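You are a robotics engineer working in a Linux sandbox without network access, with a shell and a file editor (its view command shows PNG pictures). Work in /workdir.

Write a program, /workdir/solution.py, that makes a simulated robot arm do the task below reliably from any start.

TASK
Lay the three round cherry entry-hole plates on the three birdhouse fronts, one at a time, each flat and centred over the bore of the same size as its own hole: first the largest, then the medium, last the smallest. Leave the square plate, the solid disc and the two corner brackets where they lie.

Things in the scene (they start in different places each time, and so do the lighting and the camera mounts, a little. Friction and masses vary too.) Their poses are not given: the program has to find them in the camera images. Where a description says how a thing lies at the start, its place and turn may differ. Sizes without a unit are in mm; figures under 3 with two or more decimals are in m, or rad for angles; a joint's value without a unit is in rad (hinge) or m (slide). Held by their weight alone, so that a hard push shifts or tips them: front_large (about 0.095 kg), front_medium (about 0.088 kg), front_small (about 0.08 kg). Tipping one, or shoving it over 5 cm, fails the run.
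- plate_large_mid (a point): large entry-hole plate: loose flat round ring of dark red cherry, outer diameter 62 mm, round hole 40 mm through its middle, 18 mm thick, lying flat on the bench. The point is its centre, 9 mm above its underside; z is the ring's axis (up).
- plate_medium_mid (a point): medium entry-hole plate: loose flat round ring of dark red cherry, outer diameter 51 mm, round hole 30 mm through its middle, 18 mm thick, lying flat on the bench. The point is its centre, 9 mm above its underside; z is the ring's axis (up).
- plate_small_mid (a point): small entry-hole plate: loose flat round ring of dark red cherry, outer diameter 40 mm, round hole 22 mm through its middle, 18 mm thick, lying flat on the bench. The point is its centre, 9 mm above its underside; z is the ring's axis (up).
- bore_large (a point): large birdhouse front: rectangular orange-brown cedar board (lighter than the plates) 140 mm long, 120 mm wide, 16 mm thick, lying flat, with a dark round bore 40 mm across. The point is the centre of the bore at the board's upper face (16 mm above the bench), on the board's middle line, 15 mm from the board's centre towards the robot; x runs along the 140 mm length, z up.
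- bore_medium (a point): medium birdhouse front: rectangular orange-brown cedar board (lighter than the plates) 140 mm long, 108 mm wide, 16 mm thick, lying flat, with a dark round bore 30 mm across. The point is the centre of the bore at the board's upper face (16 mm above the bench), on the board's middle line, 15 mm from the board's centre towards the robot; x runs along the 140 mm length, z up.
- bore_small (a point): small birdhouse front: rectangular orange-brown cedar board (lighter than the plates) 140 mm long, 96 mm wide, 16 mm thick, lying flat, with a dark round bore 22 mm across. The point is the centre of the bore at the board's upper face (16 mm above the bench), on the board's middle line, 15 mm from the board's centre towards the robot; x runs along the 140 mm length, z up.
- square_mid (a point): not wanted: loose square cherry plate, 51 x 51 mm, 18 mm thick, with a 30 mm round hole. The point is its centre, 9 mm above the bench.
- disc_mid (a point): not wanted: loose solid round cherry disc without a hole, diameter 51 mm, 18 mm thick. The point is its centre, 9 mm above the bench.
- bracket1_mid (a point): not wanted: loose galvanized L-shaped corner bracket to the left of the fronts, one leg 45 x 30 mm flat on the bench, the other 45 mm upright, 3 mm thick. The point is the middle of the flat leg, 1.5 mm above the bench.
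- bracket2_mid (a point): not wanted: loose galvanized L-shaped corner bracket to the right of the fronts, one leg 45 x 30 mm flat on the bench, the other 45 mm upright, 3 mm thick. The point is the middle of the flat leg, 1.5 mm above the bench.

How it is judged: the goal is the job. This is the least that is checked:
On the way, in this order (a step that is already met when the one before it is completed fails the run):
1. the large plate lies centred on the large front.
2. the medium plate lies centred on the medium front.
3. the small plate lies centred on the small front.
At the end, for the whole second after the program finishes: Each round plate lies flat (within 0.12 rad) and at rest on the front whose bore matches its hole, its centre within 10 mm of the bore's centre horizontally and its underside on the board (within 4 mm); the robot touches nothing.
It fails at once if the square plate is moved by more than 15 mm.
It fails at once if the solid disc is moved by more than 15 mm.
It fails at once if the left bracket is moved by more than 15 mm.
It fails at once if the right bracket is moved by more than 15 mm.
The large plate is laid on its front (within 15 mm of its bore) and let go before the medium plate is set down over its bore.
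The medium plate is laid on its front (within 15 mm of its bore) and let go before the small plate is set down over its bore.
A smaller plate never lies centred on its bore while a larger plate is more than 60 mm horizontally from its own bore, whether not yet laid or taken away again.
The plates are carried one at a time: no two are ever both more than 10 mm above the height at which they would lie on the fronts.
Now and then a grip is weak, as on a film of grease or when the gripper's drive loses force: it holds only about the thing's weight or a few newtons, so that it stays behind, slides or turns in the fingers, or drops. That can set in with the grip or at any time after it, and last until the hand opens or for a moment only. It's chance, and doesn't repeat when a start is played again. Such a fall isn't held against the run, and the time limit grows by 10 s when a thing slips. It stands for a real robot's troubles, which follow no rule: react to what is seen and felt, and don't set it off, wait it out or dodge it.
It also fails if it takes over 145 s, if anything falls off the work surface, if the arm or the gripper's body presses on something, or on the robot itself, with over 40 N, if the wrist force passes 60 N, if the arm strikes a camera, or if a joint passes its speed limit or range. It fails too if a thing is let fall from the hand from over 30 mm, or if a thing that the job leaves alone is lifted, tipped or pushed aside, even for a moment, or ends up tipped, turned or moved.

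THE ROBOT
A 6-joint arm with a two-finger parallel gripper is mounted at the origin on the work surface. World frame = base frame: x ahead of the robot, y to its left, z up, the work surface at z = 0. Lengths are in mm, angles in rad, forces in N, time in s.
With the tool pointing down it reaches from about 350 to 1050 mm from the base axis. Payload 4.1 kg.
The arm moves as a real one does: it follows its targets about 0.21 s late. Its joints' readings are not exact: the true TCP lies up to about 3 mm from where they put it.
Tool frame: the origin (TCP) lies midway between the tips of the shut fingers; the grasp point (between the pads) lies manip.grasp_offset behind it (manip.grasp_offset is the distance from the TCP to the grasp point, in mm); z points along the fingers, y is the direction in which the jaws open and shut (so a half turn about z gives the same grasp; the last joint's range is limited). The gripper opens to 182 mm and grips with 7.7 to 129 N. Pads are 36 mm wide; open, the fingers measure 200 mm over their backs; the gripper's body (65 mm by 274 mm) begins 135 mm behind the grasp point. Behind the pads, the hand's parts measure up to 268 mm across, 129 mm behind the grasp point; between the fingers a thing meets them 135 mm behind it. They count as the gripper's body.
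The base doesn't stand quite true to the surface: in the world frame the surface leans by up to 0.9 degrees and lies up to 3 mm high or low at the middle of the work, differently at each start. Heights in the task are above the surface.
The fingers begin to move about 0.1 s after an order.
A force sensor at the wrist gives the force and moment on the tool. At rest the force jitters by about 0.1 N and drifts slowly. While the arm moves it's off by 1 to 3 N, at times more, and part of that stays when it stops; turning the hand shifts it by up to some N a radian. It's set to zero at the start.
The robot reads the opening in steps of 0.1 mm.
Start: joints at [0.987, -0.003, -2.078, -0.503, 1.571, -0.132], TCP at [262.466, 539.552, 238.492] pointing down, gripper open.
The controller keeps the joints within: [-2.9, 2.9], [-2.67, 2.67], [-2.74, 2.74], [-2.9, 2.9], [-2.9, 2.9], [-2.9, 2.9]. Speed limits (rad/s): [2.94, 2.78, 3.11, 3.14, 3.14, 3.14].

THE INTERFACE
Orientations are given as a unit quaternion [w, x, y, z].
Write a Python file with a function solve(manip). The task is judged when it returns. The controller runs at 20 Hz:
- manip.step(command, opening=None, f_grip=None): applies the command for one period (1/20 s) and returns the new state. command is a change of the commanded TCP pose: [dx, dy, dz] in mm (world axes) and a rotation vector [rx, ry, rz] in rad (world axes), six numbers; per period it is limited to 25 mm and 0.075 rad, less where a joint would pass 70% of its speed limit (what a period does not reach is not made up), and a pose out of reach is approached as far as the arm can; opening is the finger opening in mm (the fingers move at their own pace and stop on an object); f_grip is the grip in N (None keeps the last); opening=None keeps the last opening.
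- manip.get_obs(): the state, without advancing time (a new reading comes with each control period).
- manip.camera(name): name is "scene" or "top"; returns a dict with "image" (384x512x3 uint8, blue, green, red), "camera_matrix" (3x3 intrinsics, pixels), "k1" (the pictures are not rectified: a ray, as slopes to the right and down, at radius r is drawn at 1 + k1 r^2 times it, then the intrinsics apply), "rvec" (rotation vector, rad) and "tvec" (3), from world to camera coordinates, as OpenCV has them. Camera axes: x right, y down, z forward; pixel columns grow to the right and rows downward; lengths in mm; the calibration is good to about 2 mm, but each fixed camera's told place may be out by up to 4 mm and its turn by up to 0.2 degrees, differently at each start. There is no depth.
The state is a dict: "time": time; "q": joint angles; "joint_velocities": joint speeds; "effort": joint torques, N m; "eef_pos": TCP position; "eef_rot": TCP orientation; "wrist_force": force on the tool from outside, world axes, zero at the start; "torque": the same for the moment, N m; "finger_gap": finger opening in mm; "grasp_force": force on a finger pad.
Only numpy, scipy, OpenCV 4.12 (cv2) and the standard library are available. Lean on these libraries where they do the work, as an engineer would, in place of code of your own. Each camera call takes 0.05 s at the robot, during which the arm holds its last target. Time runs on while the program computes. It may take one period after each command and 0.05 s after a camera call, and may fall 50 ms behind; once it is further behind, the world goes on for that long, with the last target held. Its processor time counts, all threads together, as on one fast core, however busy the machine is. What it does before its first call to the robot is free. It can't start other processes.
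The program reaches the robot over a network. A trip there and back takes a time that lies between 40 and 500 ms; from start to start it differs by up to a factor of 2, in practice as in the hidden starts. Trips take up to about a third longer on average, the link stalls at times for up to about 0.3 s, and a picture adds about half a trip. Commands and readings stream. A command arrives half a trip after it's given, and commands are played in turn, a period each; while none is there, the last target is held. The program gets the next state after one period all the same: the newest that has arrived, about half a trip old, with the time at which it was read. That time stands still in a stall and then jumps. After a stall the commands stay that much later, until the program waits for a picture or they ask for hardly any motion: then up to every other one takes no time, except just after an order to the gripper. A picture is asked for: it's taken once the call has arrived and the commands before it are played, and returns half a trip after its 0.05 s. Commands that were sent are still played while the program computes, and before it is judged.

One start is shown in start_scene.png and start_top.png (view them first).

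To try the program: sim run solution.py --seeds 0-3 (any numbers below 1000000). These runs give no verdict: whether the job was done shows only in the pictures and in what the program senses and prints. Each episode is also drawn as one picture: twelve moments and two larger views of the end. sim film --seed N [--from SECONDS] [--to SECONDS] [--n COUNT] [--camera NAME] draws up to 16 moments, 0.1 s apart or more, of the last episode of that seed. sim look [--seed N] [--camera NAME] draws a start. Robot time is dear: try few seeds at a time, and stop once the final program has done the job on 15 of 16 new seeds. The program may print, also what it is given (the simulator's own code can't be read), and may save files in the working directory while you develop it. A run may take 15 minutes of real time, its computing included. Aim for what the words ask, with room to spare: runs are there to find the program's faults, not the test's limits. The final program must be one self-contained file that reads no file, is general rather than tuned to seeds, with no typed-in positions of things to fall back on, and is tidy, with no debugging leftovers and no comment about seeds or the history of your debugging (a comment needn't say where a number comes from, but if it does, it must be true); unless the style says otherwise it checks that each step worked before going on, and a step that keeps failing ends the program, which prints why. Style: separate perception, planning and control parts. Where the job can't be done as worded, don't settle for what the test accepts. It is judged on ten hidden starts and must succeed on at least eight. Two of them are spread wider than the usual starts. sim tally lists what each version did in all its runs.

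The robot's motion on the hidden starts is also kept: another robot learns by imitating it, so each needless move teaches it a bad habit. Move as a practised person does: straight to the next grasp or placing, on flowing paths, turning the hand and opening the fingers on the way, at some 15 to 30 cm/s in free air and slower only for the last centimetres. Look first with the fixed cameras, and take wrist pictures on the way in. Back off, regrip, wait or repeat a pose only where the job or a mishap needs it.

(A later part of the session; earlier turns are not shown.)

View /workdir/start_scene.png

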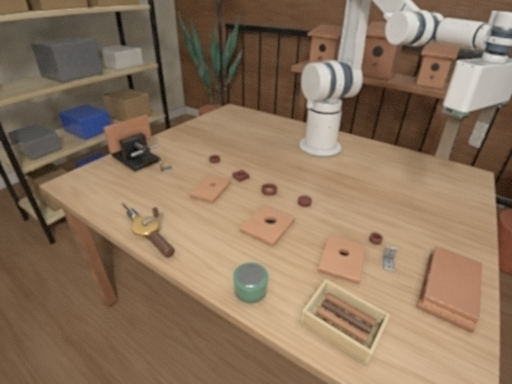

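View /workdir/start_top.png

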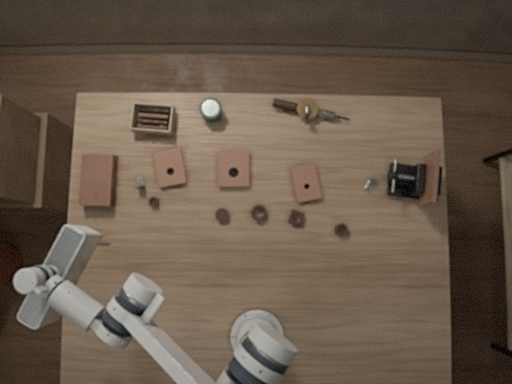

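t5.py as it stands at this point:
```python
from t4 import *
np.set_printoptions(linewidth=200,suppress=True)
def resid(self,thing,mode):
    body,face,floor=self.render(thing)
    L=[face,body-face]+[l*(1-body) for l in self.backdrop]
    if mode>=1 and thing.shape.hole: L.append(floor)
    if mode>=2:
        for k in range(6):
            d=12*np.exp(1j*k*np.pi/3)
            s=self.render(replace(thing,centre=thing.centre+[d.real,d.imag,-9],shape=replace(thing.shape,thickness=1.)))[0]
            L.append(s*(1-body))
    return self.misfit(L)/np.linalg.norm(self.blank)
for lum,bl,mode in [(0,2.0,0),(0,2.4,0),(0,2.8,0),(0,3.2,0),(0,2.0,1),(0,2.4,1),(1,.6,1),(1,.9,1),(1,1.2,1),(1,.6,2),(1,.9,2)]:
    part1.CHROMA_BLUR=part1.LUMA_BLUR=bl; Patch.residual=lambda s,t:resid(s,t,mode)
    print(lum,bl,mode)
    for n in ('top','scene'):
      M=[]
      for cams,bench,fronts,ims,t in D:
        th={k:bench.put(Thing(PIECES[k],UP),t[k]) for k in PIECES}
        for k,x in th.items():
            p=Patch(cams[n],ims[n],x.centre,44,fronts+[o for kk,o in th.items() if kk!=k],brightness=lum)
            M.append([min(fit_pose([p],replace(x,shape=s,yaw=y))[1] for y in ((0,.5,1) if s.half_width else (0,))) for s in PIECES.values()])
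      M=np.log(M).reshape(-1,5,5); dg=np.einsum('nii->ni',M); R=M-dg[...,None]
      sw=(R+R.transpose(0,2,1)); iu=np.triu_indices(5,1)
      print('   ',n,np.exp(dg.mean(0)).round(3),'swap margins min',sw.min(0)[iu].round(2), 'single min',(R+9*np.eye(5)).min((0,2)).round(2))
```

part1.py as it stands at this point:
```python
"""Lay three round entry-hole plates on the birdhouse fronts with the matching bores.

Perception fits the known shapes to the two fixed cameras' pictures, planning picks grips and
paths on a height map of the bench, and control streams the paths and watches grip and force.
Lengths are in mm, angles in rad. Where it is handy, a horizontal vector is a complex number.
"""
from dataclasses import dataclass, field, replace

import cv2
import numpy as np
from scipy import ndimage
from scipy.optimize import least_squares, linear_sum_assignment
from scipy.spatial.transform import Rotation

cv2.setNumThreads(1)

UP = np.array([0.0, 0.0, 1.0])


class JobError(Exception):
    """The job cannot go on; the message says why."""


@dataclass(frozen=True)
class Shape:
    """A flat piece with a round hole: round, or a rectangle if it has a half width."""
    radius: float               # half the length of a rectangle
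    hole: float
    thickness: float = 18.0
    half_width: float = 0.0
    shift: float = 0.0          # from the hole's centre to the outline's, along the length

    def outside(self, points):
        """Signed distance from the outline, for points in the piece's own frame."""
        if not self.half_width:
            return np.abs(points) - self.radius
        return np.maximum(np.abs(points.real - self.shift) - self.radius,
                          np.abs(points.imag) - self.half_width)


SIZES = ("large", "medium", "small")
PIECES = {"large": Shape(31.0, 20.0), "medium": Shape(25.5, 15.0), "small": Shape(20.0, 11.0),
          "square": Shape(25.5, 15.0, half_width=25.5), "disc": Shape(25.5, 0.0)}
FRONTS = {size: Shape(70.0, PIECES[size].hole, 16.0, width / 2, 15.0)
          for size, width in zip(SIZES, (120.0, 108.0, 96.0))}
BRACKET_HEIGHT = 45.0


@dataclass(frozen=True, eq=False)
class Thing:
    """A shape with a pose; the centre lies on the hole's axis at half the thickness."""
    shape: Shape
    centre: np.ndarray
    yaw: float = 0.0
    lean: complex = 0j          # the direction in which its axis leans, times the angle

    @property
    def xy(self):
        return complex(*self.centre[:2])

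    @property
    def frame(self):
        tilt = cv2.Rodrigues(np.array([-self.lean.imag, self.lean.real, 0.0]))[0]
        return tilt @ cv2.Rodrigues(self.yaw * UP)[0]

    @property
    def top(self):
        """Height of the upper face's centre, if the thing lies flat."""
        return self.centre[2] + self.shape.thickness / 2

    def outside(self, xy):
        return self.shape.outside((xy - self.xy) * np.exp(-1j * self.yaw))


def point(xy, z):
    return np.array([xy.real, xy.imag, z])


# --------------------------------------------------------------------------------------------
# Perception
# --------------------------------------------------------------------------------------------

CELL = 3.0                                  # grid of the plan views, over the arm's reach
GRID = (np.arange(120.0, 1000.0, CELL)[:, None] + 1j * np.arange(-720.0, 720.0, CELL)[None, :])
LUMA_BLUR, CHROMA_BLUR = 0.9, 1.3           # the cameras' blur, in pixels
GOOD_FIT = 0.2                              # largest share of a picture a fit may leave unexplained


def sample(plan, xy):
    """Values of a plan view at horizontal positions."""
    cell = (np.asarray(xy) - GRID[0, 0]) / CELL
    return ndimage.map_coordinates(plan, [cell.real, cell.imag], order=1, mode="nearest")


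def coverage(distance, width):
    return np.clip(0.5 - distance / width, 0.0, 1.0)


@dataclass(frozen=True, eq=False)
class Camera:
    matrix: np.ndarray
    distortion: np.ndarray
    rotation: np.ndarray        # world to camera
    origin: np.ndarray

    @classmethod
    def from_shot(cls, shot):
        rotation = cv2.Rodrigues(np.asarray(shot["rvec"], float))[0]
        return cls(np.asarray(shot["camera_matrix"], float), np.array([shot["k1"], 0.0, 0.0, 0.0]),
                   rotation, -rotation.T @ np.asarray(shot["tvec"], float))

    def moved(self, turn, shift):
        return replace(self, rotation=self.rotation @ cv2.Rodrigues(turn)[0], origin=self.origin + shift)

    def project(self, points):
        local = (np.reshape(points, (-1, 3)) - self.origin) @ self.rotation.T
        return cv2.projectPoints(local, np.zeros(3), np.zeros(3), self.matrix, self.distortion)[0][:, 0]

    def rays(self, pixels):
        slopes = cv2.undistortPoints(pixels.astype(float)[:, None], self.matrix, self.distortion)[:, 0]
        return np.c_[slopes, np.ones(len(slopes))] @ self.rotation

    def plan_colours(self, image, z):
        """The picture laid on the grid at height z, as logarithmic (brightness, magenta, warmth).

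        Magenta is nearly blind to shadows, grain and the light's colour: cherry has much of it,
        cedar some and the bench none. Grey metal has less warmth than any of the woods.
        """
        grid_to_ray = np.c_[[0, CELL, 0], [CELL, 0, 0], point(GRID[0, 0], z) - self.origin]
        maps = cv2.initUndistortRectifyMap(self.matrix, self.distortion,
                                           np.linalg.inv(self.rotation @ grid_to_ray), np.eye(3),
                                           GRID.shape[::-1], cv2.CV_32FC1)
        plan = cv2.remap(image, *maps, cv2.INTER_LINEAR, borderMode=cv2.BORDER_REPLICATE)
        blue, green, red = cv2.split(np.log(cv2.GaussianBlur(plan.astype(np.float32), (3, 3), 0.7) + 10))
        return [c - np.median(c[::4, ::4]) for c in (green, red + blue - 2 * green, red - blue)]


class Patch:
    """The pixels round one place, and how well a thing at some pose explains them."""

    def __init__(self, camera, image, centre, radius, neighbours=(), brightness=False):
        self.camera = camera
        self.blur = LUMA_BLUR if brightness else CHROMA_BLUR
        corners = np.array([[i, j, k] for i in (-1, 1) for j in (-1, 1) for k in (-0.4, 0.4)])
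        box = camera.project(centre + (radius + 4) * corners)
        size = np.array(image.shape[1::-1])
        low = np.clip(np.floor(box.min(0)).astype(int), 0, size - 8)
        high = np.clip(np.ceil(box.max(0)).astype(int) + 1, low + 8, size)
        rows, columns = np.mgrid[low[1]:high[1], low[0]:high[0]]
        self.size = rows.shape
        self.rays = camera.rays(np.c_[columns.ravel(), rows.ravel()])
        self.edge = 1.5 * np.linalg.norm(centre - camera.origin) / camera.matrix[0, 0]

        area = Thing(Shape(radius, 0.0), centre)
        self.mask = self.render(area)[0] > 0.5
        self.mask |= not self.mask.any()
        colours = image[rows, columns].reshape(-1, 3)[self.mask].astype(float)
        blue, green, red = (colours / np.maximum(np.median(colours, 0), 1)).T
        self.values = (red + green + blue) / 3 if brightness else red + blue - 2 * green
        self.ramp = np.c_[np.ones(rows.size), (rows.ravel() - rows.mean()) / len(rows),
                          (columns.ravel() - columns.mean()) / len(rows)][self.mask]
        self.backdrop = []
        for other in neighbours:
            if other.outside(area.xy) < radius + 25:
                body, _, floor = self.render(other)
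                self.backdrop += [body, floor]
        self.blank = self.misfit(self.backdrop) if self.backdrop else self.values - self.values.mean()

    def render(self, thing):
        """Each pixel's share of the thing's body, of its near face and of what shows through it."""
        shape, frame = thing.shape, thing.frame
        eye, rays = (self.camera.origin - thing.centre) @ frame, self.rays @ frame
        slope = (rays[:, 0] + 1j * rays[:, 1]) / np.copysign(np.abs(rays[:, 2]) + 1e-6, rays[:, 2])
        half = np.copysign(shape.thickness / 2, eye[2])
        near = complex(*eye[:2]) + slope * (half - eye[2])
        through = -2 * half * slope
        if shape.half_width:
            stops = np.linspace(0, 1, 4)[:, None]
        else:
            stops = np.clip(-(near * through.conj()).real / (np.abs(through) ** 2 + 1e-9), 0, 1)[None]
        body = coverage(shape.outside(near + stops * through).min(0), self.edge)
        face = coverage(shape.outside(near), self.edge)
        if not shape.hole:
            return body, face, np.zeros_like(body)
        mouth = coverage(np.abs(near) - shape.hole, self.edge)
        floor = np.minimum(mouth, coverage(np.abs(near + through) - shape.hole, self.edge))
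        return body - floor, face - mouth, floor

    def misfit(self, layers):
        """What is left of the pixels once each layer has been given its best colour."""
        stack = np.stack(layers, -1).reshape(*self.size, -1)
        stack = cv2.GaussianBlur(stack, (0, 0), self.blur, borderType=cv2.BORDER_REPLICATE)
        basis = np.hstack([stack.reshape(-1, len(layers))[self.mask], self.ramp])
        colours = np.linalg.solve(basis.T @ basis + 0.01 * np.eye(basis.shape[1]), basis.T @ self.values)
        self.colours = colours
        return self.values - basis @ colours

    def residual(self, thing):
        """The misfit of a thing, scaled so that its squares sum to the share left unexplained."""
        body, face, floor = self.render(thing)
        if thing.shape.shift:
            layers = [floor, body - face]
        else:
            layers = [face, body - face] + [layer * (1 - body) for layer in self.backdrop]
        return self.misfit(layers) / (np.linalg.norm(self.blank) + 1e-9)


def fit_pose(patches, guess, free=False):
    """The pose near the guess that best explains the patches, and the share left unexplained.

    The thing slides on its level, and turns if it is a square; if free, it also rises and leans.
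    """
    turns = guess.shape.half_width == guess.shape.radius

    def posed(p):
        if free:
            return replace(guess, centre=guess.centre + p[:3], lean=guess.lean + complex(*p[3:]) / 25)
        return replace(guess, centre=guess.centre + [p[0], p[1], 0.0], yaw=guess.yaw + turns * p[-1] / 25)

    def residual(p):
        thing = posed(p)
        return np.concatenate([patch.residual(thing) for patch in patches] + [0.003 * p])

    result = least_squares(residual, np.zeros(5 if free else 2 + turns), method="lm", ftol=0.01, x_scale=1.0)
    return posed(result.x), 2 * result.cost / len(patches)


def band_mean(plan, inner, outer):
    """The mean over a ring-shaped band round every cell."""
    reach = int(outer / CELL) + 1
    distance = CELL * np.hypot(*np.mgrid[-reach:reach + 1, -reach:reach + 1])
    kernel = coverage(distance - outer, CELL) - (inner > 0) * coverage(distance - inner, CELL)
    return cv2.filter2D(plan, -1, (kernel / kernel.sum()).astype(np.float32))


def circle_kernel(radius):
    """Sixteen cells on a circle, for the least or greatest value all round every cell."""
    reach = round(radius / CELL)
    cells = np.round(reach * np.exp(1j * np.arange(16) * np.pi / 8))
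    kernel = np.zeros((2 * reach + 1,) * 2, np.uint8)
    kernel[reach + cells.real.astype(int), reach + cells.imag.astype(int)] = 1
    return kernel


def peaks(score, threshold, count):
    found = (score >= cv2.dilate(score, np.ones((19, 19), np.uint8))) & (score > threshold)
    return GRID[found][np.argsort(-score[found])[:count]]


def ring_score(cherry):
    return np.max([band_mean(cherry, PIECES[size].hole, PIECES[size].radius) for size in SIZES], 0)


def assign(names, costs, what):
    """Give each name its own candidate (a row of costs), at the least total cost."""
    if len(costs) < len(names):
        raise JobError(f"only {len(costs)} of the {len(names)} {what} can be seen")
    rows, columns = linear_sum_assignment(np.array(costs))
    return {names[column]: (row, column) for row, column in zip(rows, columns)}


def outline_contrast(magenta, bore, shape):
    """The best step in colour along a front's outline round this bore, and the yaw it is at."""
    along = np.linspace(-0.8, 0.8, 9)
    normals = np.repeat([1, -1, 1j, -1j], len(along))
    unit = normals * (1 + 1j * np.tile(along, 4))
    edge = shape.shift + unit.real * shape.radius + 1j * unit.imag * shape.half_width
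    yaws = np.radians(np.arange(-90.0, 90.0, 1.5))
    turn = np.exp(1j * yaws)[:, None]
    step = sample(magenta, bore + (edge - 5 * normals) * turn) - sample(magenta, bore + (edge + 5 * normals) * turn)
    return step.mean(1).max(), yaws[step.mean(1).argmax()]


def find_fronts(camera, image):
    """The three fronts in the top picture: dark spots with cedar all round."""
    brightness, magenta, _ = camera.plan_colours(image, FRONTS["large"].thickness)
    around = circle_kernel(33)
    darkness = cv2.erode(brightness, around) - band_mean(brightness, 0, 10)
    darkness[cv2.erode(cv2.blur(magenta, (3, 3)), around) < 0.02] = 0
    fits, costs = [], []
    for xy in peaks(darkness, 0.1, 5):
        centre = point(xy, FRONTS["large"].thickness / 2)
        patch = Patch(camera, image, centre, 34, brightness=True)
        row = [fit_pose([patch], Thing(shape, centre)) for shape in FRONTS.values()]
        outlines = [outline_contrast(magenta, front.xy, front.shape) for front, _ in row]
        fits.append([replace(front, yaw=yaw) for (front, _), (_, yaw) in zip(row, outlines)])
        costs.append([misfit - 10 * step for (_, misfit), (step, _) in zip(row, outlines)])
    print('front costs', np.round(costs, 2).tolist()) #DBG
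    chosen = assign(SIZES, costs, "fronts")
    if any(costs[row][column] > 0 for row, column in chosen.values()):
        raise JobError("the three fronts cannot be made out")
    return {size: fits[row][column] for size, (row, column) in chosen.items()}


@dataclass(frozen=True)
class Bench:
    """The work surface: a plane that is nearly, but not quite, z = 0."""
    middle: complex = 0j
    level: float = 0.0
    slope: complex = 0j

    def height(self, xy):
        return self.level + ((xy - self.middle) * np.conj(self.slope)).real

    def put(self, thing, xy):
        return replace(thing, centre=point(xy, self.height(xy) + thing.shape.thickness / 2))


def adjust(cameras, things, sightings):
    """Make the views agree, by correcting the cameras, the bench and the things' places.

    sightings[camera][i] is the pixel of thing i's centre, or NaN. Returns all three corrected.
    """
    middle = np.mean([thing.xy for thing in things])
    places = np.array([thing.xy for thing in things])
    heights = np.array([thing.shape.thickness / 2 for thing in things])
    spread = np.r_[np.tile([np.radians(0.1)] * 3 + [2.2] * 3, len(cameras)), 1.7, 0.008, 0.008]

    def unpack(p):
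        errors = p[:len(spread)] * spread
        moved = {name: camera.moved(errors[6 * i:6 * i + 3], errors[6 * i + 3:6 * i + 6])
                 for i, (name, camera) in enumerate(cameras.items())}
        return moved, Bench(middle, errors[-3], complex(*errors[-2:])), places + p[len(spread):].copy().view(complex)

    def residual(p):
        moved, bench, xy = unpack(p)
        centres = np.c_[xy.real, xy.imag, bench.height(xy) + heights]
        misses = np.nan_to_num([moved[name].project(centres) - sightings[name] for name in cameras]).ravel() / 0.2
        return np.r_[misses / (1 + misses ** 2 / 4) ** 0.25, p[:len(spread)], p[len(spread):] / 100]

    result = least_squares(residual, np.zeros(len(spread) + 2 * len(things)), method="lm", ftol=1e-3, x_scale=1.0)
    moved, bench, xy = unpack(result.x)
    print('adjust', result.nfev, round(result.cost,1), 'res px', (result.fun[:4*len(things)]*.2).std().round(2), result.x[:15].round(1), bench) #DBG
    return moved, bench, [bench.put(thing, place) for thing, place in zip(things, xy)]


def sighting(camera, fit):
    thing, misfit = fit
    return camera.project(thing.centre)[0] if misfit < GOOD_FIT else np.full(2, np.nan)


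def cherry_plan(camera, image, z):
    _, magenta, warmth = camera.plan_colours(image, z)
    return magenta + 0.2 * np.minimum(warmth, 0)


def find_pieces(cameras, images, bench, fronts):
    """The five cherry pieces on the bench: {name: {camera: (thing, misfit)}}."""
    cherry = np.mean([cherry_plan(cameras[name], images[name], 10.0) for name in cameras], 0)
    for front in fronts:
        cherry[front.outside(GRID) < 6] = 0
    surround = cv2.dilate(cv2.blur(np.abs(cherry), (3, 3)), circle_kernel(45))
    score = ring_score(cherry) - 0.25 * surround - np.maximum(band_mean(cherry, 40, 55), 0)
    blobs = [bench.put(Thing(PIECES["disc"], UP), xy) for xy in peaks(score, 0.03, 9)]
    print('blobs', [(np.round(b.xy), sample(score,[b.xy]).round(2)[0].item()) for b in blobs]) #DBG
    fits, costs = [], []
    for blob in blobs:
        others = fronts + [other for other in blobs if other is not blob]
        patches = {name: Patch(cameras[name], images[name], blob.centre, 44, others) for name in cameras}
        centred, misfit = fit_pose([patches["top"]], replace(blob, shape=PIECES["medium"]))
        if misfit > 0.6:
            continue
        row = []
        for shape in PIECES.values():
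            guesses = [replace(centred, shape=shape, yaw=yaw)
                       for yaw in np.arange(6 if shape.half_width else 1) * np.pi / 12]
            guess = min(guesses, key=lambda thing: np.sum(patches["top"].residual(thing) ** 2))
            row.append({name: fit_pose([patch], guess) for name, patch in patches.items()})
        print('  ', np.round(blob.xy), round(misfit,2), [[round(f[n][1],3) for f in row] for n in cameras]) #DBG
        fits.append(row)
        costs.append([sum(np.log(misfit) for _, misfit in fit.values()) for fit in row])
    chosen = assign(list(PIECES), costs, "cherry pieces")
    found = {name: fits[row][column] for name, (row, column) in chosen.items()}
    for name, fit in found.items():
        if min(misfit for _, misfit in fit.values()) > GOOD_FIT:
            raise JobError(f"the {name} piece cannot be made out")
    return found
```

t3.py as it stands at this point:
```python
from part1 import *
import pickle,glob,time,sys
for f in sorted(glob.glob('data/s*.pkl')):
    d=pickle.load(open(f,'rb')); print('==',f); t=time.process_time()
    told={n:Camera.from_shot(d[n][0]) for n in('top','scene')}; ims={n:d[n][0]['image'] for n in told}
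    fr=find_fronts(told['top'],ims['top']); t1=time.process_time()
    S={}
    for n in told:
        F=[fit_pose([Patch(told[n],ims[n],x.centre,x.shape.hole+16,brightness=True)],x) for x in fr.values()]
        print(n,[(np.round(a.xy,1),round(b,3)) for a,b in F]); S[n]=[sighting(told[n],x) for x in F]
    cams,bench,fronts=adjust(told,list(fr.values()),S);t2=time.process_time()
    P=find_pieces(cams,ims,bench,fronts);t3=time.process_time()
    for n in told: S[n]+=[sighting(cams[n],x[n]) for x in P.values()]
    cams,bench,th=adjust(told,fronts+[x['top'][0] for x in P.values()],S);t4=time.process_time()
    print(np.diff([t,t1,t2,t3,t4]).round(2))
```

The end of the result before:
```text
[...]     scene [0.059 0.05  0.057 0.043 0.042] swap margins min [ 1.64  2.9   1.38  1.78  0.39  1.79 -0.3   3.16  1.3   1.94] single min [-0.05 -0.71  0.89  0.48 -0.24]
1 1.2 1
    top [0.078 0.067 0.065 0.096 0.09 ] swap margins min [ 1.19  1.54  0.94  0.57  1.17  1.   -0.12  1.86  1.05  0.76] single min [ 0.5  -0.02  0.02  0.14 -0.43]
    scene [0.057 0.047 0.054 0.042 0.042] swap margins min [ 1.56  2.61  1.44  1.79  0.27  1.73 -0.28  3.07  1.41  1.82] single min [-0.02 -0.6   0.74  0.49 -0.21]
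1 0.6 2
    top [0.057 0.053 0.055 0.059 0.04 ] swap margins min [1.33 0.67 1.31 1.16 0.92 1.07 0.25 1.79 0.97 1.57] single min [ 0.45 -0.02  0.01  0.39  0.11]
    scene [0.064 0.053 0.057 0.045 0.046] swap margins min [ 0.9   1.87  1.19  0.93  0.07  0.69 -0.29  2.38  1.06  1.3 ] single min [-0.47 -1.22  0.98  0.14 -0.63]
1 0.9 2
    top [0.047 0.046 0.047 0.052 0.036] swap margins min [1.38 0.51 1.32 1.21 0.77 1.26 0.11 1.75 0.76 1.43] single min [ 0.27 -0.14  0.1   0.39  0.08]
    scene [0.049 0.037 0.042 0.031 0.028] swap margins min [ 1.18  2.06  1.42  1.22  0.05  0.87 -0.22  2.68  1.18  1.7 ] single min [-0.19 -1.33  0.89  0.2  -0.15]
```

```bash
cd /workdir; cat > t6.py <<'E'
from t4 import *
np.set_printoptions(linewidth=200,suppress=True)
def resid(self,thing,mode):
    body,face,floor=self.render(thing)
    if mode is None: L=[face,body-face]
    else: L=[face+mode*(body-face)]
    if self.blur<1.5 and thing.shape.hole: L.append(floor)
    L+=[l*(1-body) for l in self.backdrop]
    return self.misfit(L)/np.linalg.norm(self.blank)
for lum,bl,mode in [(0,2.3,None),(0,2.3,1.0),(0,2.3,.7),(0,2.3,1.4),(1,1.,None),(1,1.,1.2)]:
    part1.CHROMA_BLUR=part1.LUMA_BLUR=bl; Patch.residual=lambda s,t:resid(s,t,mode)
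    print(lum,bl,mode)
    for n in ('top','scene'):
      M=[];C=[]
      for cams,bench,fronts,ims,t in D:
        th={k:bench.put(Thing(PIECES[k],UP),t[k]) for k in PIECES}
        for k,x in th.items():
            p=Patch(cams[n],ims[n],x.centre,44,fronts+[o for kk,o in th.items() if kk!=k],brightness=lum)
            F=[min((fit_pose([p],replace(x,shape=s,yaw=y)) for y in ((0,.5,1) if s.half_width else (0,))),key=lambda z:z[1]) for s in PIECES.values()]
            M.append([f[1] for f in F]); p.residual(F[list(PIECES).index(k)][0]); C.append(p.colours[:2])
      M=np.log(M).reshape(-1,5,5); dg=np.einsum('nii->ni',M); R=M-dg[...,None]
      sw=(R+R.transpose(0,2,1)); iu=np.triu_indices(5,1)
      print('   ',n,np.exp(dg.mean(0)).round(3),'swap margins min',sw.min(0)[iu].round(2), 'single min',(R+9*np.eye(5)).min((0,2)).round(2))
      C=np.reshape(C,(-1,5,2)); print('      colours',C.mean(0).T.round(2).tolist(),C.std(0).T.round(2).tolist())
E
OMP_NUM_THREADS=1 python3 t6.py
```

```text
0 2.3 None
    top [0.073 0.065 0.105 0.041 0.018] swap margins min [2.84 3.33 2.43 4.47 1.63 1.13 3.09 2.87 0.03 4.34] single min [ 0.38  0.49 -0.07  0.3   0.02]
      colours [[0.24, 0.17, 0.13, 0.27, 0.21], [0.21, 0.17, 0.05, 0.29, -0.16]] [[0.02, 0.03, 0.01, 0.03, 0.02], [0.07, 0.1, 0.07, 0.13, 0.17]]
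    scene [0.04  0.051 0.053 0.025 0.022] swap margins min [ 0.98  1.76  0.98  2.34  0.51 -0.2   0.32  1.84 -0.15  1.65] single min [-0.52 -0.57  0.25 -0.42 -0.61]
      colours [[0.24, 0.19, 0.12, 0.31, 0.25], [0.18, 0.11, 0.12, 0.14, 0.04]] [[0.04, 0.05, 0.08, 0.06, 0.03], [0.06, 0.06, 0.05, 0.07, 0.02]]
0 2.3 1.0
    top [0.075 0.068 0.106 0.042 0.026] swap margins min [ 2.8   3.37  2.44  5.03  1.63  1.11  2.82  3.11 -0.18  4.27] single min [ 0.37  0.74 -0.07  0.29 -0.26]
      colours [[0.23, 0.17, 0.12, 0.27, 0.2], [-0.08, -0.03, -0.0, -0.06, -0.02]] [[0.03, 0.02, 0.01, 0.03, 0.02], [0.01, 0.02, 0.01, 0.04, 0.02]]
    scene [0.043 0.061 0.057 0.037 0.059] swap margins min [ 1.33  2.36  0.56  1.33  0.31  0.52 -0.07  2.14 -0.22  0.9 ] single min [-0.2  -0.65  0.45  0.26 -1.14]
      colours [[0.21, 0.14, 0.12, 0.23, 0.2], [-0.1, 0.0, 0.03, -0.04, 0.0]] [[0.05, 0.03, 0.02, 0.04, 0.03], [0.03, 0.08, 0.05, 0.11, 0.07]]
0 2.3 0.7
    top [0.075 0.067 0.106 0.041 0.023] swap margins min [ 2.83  3.33  2.43  5.08  1.66  1.11  3.03  3.13 -0.09  4.33] single min [ 0.35  0.73 -0.07  0.27 -0.14]
      colours [[0.24, 0.17, 0.13, 0.27, 0.2], [-0.08, -0.03, -0.0, -0.06, -0.02]] [[0.03, 0.02, 0.01, 0.03, 0.02], [0.01, 0.02, 0.01, 0.04, 0.02]]
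    scene [0.042 0.058 0.057 0.032 0.047] swap margins min [ 1.4   2.38  0.77  1.63  0.3   0.46  0.27  2.19 -0.23  1.04] single min [-0.28 -0.75  0.42  0.09 -0.96]
      colours [[0.25, 0.18, 0.15, 0.27, 0.22], [-0.1, 0.0, 0.03, -0.04, 0.01]] [[0.06, 0.04, 0.02, 0.05, 0.03], [0.03, 0.09, 0.05, 0.1, 0.08]]
0 2.3 1.4
    top [0.078 0.07  0.107 0.043 0.029] swap margins min [ 2.75  3.37  2.39  4.53  1.63  1.12  2.61  3.14 -0.28  4.16] single min [ 0.39  0.63 -0.07  0.3  -0.39]
      colours [[0.22, 0.16, 0.12, 0.26, 0.2], [-0.08, -0.03, -0.0, -0.06, -0.02]] [[0.03, 0.02, 0.01, 0.02, 0.02], [0.01, 0.02, 0.01, 0.04, 0.02]]
    scene [0.051 0.063 0.057 0.041 0.057] swap margins min [ 1.15  2.25  0.55  1.44  0.4   0.55 -0.28  2.02 -0.15  0.72] single min [-0.24 -0.54  0.38  0.1  -1.11]
      colours [[0.16, 0.11, 0.1, 0.19, 0.18], [-0.09, 0.01, 0.03, -0.04, -0.0]] [[0.04, 0.03, 0.01, 0.03, 0.02], [0.03, 0.1, 0.05, 0.1, 0.06]]
1 1.0 None
    top [0.081 0.07  0.068 0.101 0.092] swap margins min [ 1.2   1.46  0.93  0.56  1.2   1.02 -0.07  1.9   1.12  0.78] single min [ 0.56 -0.04  0.01  0.13 -0.46]
      colours [[-0.64, -0.56, -0.63, -0.64, -0.48], [-1.03, -0.93, -0.35, 0.16, -1.61]] [[0.09, 0.09, 0.06, 0.07, 0.03], [0.65, 0.84, 0.29, 1.17, 0.97]]
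    scene [0.057 0.048 0.055 0.041 0.041] swap margins min [ 1.64  2.84  1.43  1.82  0.37  1.8  -0.3   3.16  1.36  1.93] single min [-0.03 -0.69  0.87  0.48 -0.23]
      colours [[-0.4, -0.39, -0.38, -0.57, -0.52], [-0.81, -0.7, -0.65, -0.86, -0.64]] [[0.21, 0.11, 0.11, 0.1, 0.05], [0.1, 0.05, 0.05, 0.13, 0.04]]
1 1.0 1.2
    top [0.085 0.075 0.07  0.11  0.104] swap margins min [ 1.26  1.55  0.9   0.72  1.12  1.02 -0.16  1.85  1.38  0.61] single min [ 0.63 -0.04  0.04  0.13 -0.52]
      colours [[-0.67, -0.59, -0.59, -0.64, -0.5], [-0.26, -0.38, -0.44, -0.38, 0.55]] [[0.09, 0.04, 0.02, 0.07, 0.03], [0.04, 0.14, 0.08, 0.06, 0.55]]
    scene [0.085 0.063 0.065 0.05  0.043] swap margins min [1.1  2.28 0.9  1.73 0.43 1.56 0.15 3.07 1.63 1.91] single min [-0.18 -0.66  1.04  0.68 -0.12]
      colours [[-0.61, -0.53, -0.49, -0.67, -0.53], [-0.31, -0.24, 0.26, 0.63, 0.57]] [[0.08, 0.05, 0.04, 0.1, 0.03], [0.32, 0.65, 0.63, 0.92, 0.56]]
```

```bash
cd /workdir; python3 - <<'E'
s=open('part1.py').read()
a=s.index('class Patch:'); b=s.index('def band_mean')
s=s[:a]+'''class Patch:
    """The pixels round one place, and how well a thing at some pose explains them.

    The thing is drawn as layers (face, walls, shadow, ...), each of which may take any colour.
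    Two channels are compared: brightness, which is sharp, and magenta, which shows no shadows.
    """

    def __init__(self, camera, image, centre, radius, neighbours=(), channels=(0, 1)):
        self.camera, self.channels = camera, channels
        corners = np.array([[i, j, k] for i in (-1, 1) for j in (-1, 1) for k in (-0.4, 0.4)])
        box = camera.project(centre + (radius + 4) * corners)
        size = np.array(image.shape[1::-1])
        low = np.clip(np.floor(box.min(0)).astype(int), 0, size - 8)
        high = np.clip(np.ceil(box.max(0)).astype(int) + 1, low + 8, size)
        rows, columns = np.mgrid[low[1]:high[1], low[0]:high[0]]
        self.size = rows.shape
        self.rays = camera.rays(np.c_[columns.ravel(), rows.ravel()])
        self.edge = 1.5 * np.linalg.norm(centre - camera.origin) / camera.matrix[0, 0]

        area = Thing(Shape(radius, 0.0), centre)
        inside = self.render(area)[0] > 0.5
        self.mask = np.flatnonzero(inside | ~inside.any())
        colours = image[rows, columns].reshape(-1, 3).astype(float)
        blue, green, red = (colours[self.mask] / np.maximum(np.median(colours, 0), 1)).T
        self.values = ((red + green + blue) / 3, red + blue - 2 * green)
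        self.ramp = np.c_[np.ones(rows.size), (rows.ravel() - rows.mean()) / len(rows),
                          (columns.ravel() - columns.mean()) / len(rows)][self.mask]
        self.backdrop = []
        for other in neighbours:
            if other.outside(area.xy) < radius + 25:
                body, _, floor, _ = self.render(other)
                self.backdrop += [body, floor]
        self.scales = {channel: np.sqrt(len(channels)) * np.linalg.norm(
            self.misfit(channel, self.backdrop or [np.zeros(rows.size)])) + 1e-9 for channel in channels}

    def render(self, thing):
        """Each pixel's share of the thing's body, of its near face and of the floor seen through
        its hole, and where the pixel's ray meets the plane of its far face."""
        shape, frame = thing.shape, thing.frame
        eye, rays = (self.camera.origin - thing.centre) @ frame, self.rays @ frame
        slope = (rays[:, 0] + 1j * rays[:, 1]) / np.copysign(np.abs(rays[:, 2]) + 1e-6, rays[:, 2])
        half = np.copysign(shape.thickness / 2, eye[2])
        near = complex(*eye[:2]) + slope * (half - eye[2])
        through = -2 * half * slope
        if shape.half_width:
            stops = np.linspace(0, 1, 4)[:, None]
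        else:
            stops = np.clip(-(near * through.conj()).real / (np.abs(through) ** 2 + 1e-9), 0, 1)[None]
        body = coverage(shape.outside(near + stops * through).min(0), self.edge)
        face = coverage(shape.outside(near), self.edge)
        mouth = coverage(np.abs(near) - shape.hole, self.edge) * (shape.hole > 0)
        floor = np.minimum(mouth, coverage(np.abs(near + through) - shape.hole, self.edge))
        return body - floor, face - mouth, floor, near + through

    def misfit(self, channel, layers):
        """What is left of a channel once each layer has been given its best colour."""
        stack = np.stack(layers, -1).reshape(*self.size, -1).astype(np.float32)
        stack = cv2.GaussianBlur(stack, (0, 0), BLUR[channel], borderType=cv2.BORDER_REPLICATE)
        basis = np.hstack([stack.reshape(-1, len(layers))[self.mask], self.ramp])
        values = self.values[channel]
        return values - basis @ np.linalg.solve(basis.T @ basis + 0.01 * np.eye(basis.shape[1]), basis.T @ values)

    def residual(self, thing):
        """The misfit of a thing, scaled so that its squares sum to the share left unexplained."""
        body, face, floor, foot = self.render(thing)
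        if thing.shape.shift:
            layers = [[floor, body - face]] * 2
        else:
            common = [face, body - face] + [layer * (1 - body) for layer in self.backdrop]
            shade = np.clip(1 - thing.shape.outside(foot) / 14, 0, 1) * (1 - body - floor)
            side = shade * foot / (np.abs(foot) + 1)
            layers = [common + [floor, shade, side.real, side.imag], common]
        return np.concatenate([self.misfit(c, layers[c]) / self.scales[c] for c in self.channels])

    def unexplained(self, thing):
        return np.sum(self.residual(thing) ** 2)


def fit_pose(patches, guess, free=False):
    """The pose near the guess that best explains the patches, and the share left unexplained.

    The thing slides on its level; if free, it also rises and leans.
    """
    def posed(p):
        rise, lean = (p[2], complex(*p[3:]) / 25) if free else (0.0, 0j)
        return replace(guess, centre=guess.centre + [p[0], p[1], rise], lean=guess.lean + lean)

    def residual(p):
        thing = posed(p)
        return np.concatenate([patch.residual(thing) for patch in patches] + [0.003 * p])

    def jacobian(p):
        return approx_fprime(p, residual, 0.3)

    result = least_squares(residual, np.zeros(5 if free else 2), jacobian, ftol=0.02, x_scale=10.0, max_nfev=10)
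    return posed(result.x), 2 * result.cost / len(patches)


'''+s[b:]
s=s.replace('import least_squares','import approx_fprime, least_squares')
s=s.replace("LUMA_BLUR, CHROMA_BLUR = 0.9, 1.3           # the cameras' blur, in pixels","BLUR = (1.0, 2.3)                           # the cameras' blur of brightness and of colour, in pixels")
s=s.replace('brightness=True','channels=(0,)')
a=s.index('        centred, misfit = fit_pose([patches["top"]]'); 
s=s[:a]+'''        centred = {name: fit_pose([patch], replace(blob, shape=PIECES["medium"]))[0] for name, patch in patches.items()}
        row = []
        for shape in PIECES.values():
            yaws = np.arange(8) * np.pi / 16 if shape.half_width else [0.0]
            yaw = min(yaws, key=lambda yaw: patches["top"].unexplained(replace(centred["top"], shape=shape, yaw=yaw)))
            row.append({name: (patches[name], replace(centred[name], shape=shape, yaw=yaw)) for name in cameras})
        trials.append(row)
        costs.append([sum(np.log(patch.unexplained(thing)) for patch, thing in trial.values()) for trial in row])
    chosen = assign(list(PIECES), costs, "cherry pieces")
    margins(costs, chosen, blobs) #DBG
    found = {}
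    for name, (row, column) in chosen.items():
        found[name] = {camera: fit_pose([patch], thing) for camera, (patch, thing) in trials[row][column].items()}
        if min(misfit for _, misfit in found[name].values()) > GOOD_FIT:
            raise JobError(f"the {name} piece cannot be made out")
    return found

def margins(costs, chosen, blobs): #DBG
    C=np.array(costs); base=sum(C[r,c] for r,c in chosen.values()); out={} #DBG
    for n in PIECES: #DBG
        r,c=chosen[n]; K=C.copy(); K[r,c]=99; i,j=linear_sum_assignment(K); out[n]=(complex(np.round(blobs[r].xy)),round(float(K[i,j].sum()-base),2),round(float(np.exp(C[r,c]/2)),3)) #DBG
    print('margins',out) #DBG
'''
s=s.replace('''    fits, costs = [], []
    for blob''','''    trials, costs = [], []
    for blob''').replace("    print('blobs'","    #print('blobs'")
open('part1.py','w').write(s)
E
sed -i 's/brightness=True/channels=(0,)/' t3.py;  OMP_NUM_THREADS=1 python3 t3.py | sed 's/np.float64//g; s/np.complex128//g' | grep -v -e ^top -e ^scene -e ^front
```

```text
== data/s0_891.pkl
adjust 7 7.3 res px 0.08 [ 0.5 -1.8  0.2 -1.4 -0.5 -0.8 -0.1  0.9 -0.4  1.4  0.5 -0.4  0.9  0.
  1.2] Bench(middle=(646.4065546509192+28.86311542899299j), level=(1.6118714990214582), slope=(3.3355498055389216e-05+0.009851146604201375j))
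margins {'large': ((462-81j), 2.68, 0.088), 'medium': ((444+360j), 2.4, 0.071), 'small': ((534+186j), 1.48, 0.101), 'square': ((441+21j), 2.47, 0.081), 'disc': ((516-351j), 1.48, 0.043)}
adjust 13 11.0 res px 0.11 [ 0.4 -1.7  0.2 -1.3 -0.5 -0.7  0.1  0.9 -0.4  1.3  0.5 -0.5  0.9  0.5
  1.5] Bench(middle=(539.7271177597571+26.834443108930778j), level=(1.5747246201186815), slope=(0.003896483502134752+0.011871173861126523j))
[0.14 0.17 0.6  0.24]
== data/s1_1248.pkl
adjust 7 6.1 res px 0.14 [ 1.2  0.1  0.6  0.2 -1.  -0.7 -0.1 -0.8  0.1 -0.2  1.   1.2 -0.4  0.3
 -0.1] Bench(middle=(581.4434484299582+38.93920512053083j), level=(-0.694961746771758), slope=(0.002554429795011473-0.0006746974275814039j))
margins {'large': ((456+456j), 3.02, 0.12), 'medium': ((426-321j), 2.03, 0.083), 'small': ((420+51j), 1.05, 0.083), 'square': ((483-42j), 2.15, 0.059), 'disc': ((423-126j), 1.05, 0.061)}
adjust 7 8.8 res px 0.12 [ 1.1  0.2  0.4  0.3 -1.  -0.6 -0.  -0.7  0.3 -0.3  1.   1.1 -0.4  0.1
  0.1] Bench(middle=(493.7989617317395+15.2874629207713j), level=(-0.697715348341938), slope=(0.0007569722890520701+0.0011000738190824859j))
[0.12 0.14 0.6  0.13]
== data/s2_1247.pkl
adjust 6 2.0 res px 0.07 [-0.2 -0.7  0.1 -0.5  0.2 -0.6  0.3 -0.1 -0.4  0.5 -0.2  0.7 -0.1  0.2
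  0.1] Bench(middle=(607.2696858196402-1.471447176280814j), level=(-0.13359549956877287), slope=(0.0014628494832592952+0.0008515164601624961j))
margins {'large': ((546+54j), 2.38, 0.131), 'medium': ((399-336j), 1.51, 0.072), 'small': ((522-192j), 1.51, 0.096), 'square': ((426+348j), 1.83, 0.067), 'disc': ((471+192j), 1.54, 0.044)}
adjust 7 18.2 res px 0.18 [-0.3 -0.5 -0.4 -0.2  0.3 -0.4  0.4 -0.7  0.1  0.2 -0.3  0.8 -0.3  2.7
  0.1] Bench(middle=(519.4965036464208+7.136422972089608j), level=(-0.524767138804353), slope=(0.021953472656282388+0.0005886978445468991j))
[0.13 0.13 0.67 0.15]
== data/s3_1246.pkl
adjust 8 7.6 res px 0.15 [-0.2 -1.4 -0.  -1.1  0.3 -1.1  0.5  0.  -0.5  1.1 -0.3  1.2 -0.1 -0.6
  0.4] Bench(middle=(609.7161509531245+77.05880691155083j), level=(-0.1800081526876359), slope=(-0.004832394927295184+0.0028871523306641758j))
margins {'large': ((507+114j), 2.23, 0.126), 'medium': ((501-3j), 1.95, 0.072), 'small': ((459-234j), 1.59, 0.077), 'square': ((315-45j), 2.05, 0.072), 'disc': ((294+465j), 1.59, 0.054)}
adjust 8 13.3 res px 0.15 [-0.2 -1.3 -0.2 -0.9  0.2 -1.   0.8 -0.3 -0.3  0.9 -0.2  1.2 -0.2  0.7
  1.1] Bench(middle=(484.44115143570457+65.88475693191455j), level=(-0.2599542959659714), slope=(0.00597903533878528+0.009171042387043674j))
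[0.17 0.16 0.6  0.15]
== data/s4_1250.pkl
adjust 6 0.9 res px 0.06 [ 0.1 -0.3 -0.2 -0.2  0.  -0.1 -0.   0.2  0.1  0.2 -0.  -0.1  0.1 -0.1
  0.5] Bench(middle=(627.8851997027143+19.890787512571112j), level=(0.23101853697765115), slope=(-0.0010847628845821768+0.004222984056006626j))
margins {'large': ((534+195j), 2.59, 0.13), 'medium': ((426+0j), 1.29, 0.094), 'small': ((444+399j), 1.37, 0.079), 'square': ((489-183j), 1.29, 0.102), 'disc': ((468-354j), 1.37, 0.065)}
adjust 5 9.6 res px 0.14 [ 0.  -0.2 -0.6 -0.1  0.1  0.1 -0.2  0.6  0.5  0.1 -0.1 -0.4  0.2 -1.
  0.3] Bench(middle=(530.630392462163+15.403533380396588j), level=(0.34903315514634004), slope=(-0.008396447168804234+0.0021180571592160488j))
[0.09 0.13 0.6  0.09]
== data/s5_1808.pkl
adjust 5 0.5 res px 0.04 [ 0.3 -0.1  0.  -0.1 -0.2 -0.1 -0.  -0.1  0.1  0.1  0.2  0.1  0.1  0.5
  0.4] Bench(middle=(612.2888200405332+20.93660472122827j), level=(0.11075547238396818), slope=(0.0037240028226666697+0.0034238916259669606j))
margins {'large': ((354-369j), 2.4, 0.111), 'medium': ((429+444j), 2.81, 0.065), 'small': ((450-156j), 1.6, 0.082), 'square': ((411+171j), 2.4, 0.065), 'disc': ((396+54j), 1.6, 0.046)}
adjust 5 9.0 res px 0.14 [ 0.2 -0.  -0.6  0.  -0.2 -0.   0.2 -0.   0.8 -0.   0.2 -0.1  0.1  0.5
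  1.2] Bench(middle=(484.4165964509184+24.83933119839433j), level=(0.10346632819378683), slope=(0.004210310537971233+0.009683143616047548j))
[0.12 0.11 0.63 0.09]
```

```bash
cd /workdir; cat > t7.py <<'E'
from part1 import *
import part1,pickle,glob
part1.print=lambda *a:None
np.set_printoptions(linewidth=200,suppress=True)
for f in sorted(glob.glob('data/s*.pkl')):
    d=pickle.load(open(f,'rb')); print('==',f)
    told={n:Camera.from_shot(d[n][0]) for n in('top','scene')}; ims={n:d[n][0]['image'] for n in told}
    fr=find_fronts(told['top'],ims['top'])
    S={n:[sighting(told[n],fit_pose([Patch(told[n],ims[n],x.centre,x.shape.hole+16,channels=(0,))],x)) for x in fr.values()] for n in told}
    cams,bench,fronts=adjust(told,list(fr.values()),S)
    P=find_pieces(cams,ims,bench,fronts); th=[x['top'][0] for x in P.values()]
    for ch in [(0,),(1,),(0,1)]:
        F={n:[fit_pose([Patch(cams[n],ims[n],x.centre,44,fronts+[o for o in th if o is not x],channels=ch)],x) for x in th] for n in cams}
        S2={n:S[n]+[cams[n].project(a.centre)[0] for a,_ in F[n]] for n in cams}
        c2,b2,t2=adjust(told,fronts+th,S2)
        r=np.array([c2[n].project([t.centre for t in t2])-S2[n] for n in cams])
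        print(ch,'res',r.std().round(3),np.round(b2.level,1),np.round(b2.slope*1000,1),np.round([a[0].xy-b[0].xy for a,b in zip(F['scene'],F['top'])],1), 'top-rel',np.round([a[0].xy-b.xy for a,b in zip(F['top'],th)],1))
E
OMP_NUM_THREADS=1 python3 t7.py
```

```text
== data/s0_891.pkl
(0,) res nan 1.6 (4.5+11.6j) [ 1.2+2.4j  2.5+1.7j -1.6+1.j   1.3+0.3j  1.6+1.6j] top-rel [ 1.5-1.8j -0.6-2.2j  0.4-0.9j -0.2-1.j  -0.2-0.4j]
(1,) res nan 1.5 (7.4+12.3j) [ 6.3+3.1j  4.6+0.6j  0.7-0.j  -2.1-1.2j  7.1+2.3j] top-rel [-1.7+3.2j  0.2+1.5j -0.8+1.j   0.1+0.4j -0.3-0.4j]
(0, 1) res nan 1.6 (3.6+11.4j) [ 3. +2.j   2.2+0.4j -0.6+0.2j  0.2-0.4j  3. +1.6j] top-rel [ 0.1+0.2j  0. +0.j  -0.4+0.2j -0. -0.j  -0.3-0.4j]
== data/s1_1248.pkl
(0,) res 0.147 -0.5 (-0.6+1.3j) [-1. -0.1j  1.3-0.1j -0.3-1.j  -2.8+2.7j -2. -0.5j] top-rel [ 1.4-1.3j -0.7-0.4j  0.6+0.5j  0.7-2.5j  0.7-0.5j]
(1,) res 0.161 -0.9 (3.9-0.5j) [ 5.4+1.3j  2.3+2.5j -1.4-1.j   0.2-1.2j  0.7+0.4j] top-rel [-0.9+0.6j  0.8+0.2j -0.4-0.4j -1.4+1.1j -0.5+0.4j]
(0, 1) res 0.12 -0.7 (0.8+0.8j) [ 1.6-0.1j  2.2+0.7j -0.1-0.5j -1.8+0.j  -0.6-1.j ] top-rel [-0. -0.1j -0.1+0.j  -0. -0.j   0. -0.j  -0.1+0.3j]
== data/s2_1247.pkl
(0,) res 0.367 -0.6 (14.1-4.5j) [ 7.4+2.j   8. +3.3j  5.2-2.4j  8.8+5.1j 12. +3.3j] top-rel [ 0.5+0.9j -0.7-1.4j -1.7+0.5j -2.6-2.9j -2.7-0.8j]
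(1,) res 0.459 -0.2 (7.8-1.8j) [12. +6.1j  3.6-0.1j  1.9-0.8j -6.2-4.2j -0.4-5.1j] top-rel [-0.2-1.3j  1.2+2.9j  0.8-0.6j  2.1+2.j   2.5+2.4j]
(0, 1) res 0.259 -0.5 (13.3-3.4j) [9. +3.3j 6.9+2.2j 4. -1.5j 3.4+0.8j 8.3+2.3j] top-rel [ 0.2+0.1j  0.3+0.3j -0.2-0.2j  0.3+0.1j  0.3-0.1j]
== data/s3_1246.pkl
(0,) res 0.235 -0.3 (-1+7.5j) [-0.2-0.8j  1. -2.2j  5.5+0.6j  3.8+1.5j  9.6+5.2j] top-rel [ 0.5+0.5j  0. +0.j  -1. -0.9j -1.2-1.8j -1. -1.j ]
(1,) res 0.243 0.1 (0.2-2.3j) [ 5.8+2.j   0.2-0.7j -1.9-2.3j -4.8-1.7j -2.6-4.7j] top-rel [-0.6-0.7j -0. -0.j   1.8+1.4j  0.9+0.7j  0.5+1.3j]
(0, 1) res 0.213 -0.2 (-0.6+4.3j) [1.9+0.2j 0.5-1.6j 3.7-0.5j 0.7+0.2j 8.1+4.2j] top-rel [-0.2+0.j   0. +0.j   0.1+0.4j -0. -0.3j -0. +0.2j]
== data/s4_1250.pkl
(0,) res 0.261 0.4 (-14.7+1.1j) [-6.4-12.4j -5.  -0.6j -9.3 -1.8j -2.3 +0.4j -0.4 +1.5j] top-rel [3.4+1.7j 4.1+0.1j 5.2-1.1j 0.7-0.j  0.1-0.5j]
(1,) res 0.135 0.4 (-4.1+2.1j) [-0.2-5.8j -2.4-4.2j -1.5-2.5j -0.1+0.6j -2.6-0.6j] top-rel [-1.8-1.6j -2.8+2.1j -2.1-0.7j -0.9-0.3j -0.3+0.4j]
(0, 1) res 0.192 0.4 (-10.3+1j) [-2.8-9.3j -4.8-1.8j -4. -3.j  -1.4+0.4j -0.7+0.7j] top-rel [ 0. +0.1j -0.1-0.3j -0. -0.j  -0.1-0.j  -0.1+0.j ]
== data/s5_1808.pkl
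(0,) res 0.16 0.2 (1.7+9.2j) [-0.1-0.7j -1.2-2.6j -8.3+0.3j  1.7-0.1j  3.4+0.6j] top-rel [-0. -0.3j  0.1+0.5j  1. -2.4j  0.9-1.5j  0.7-1.2j]
(1,) res 0.174 0.1 (2.1+6.1j) [ 4.1+1.9j -0.1-2.8j -4.8-1.9j  1.7-0.5j  0.9-1.1j] top-rel [-0. +0.5j  0.2+0.2j -0.8+0.5j -0.5+1.2j -0.4+0.6j]
(0, 1) res 0.167 0.1 (3+8.1j) [ 1.3+0.3j -0.6-2.6j -7.8-1.3j  3.1-1.1j  2.9-0.1j] top-rel [-0.1-0.1j  0.1+0.3j  0. -0.1j  0.1-0.j   0. +0.j ]
```

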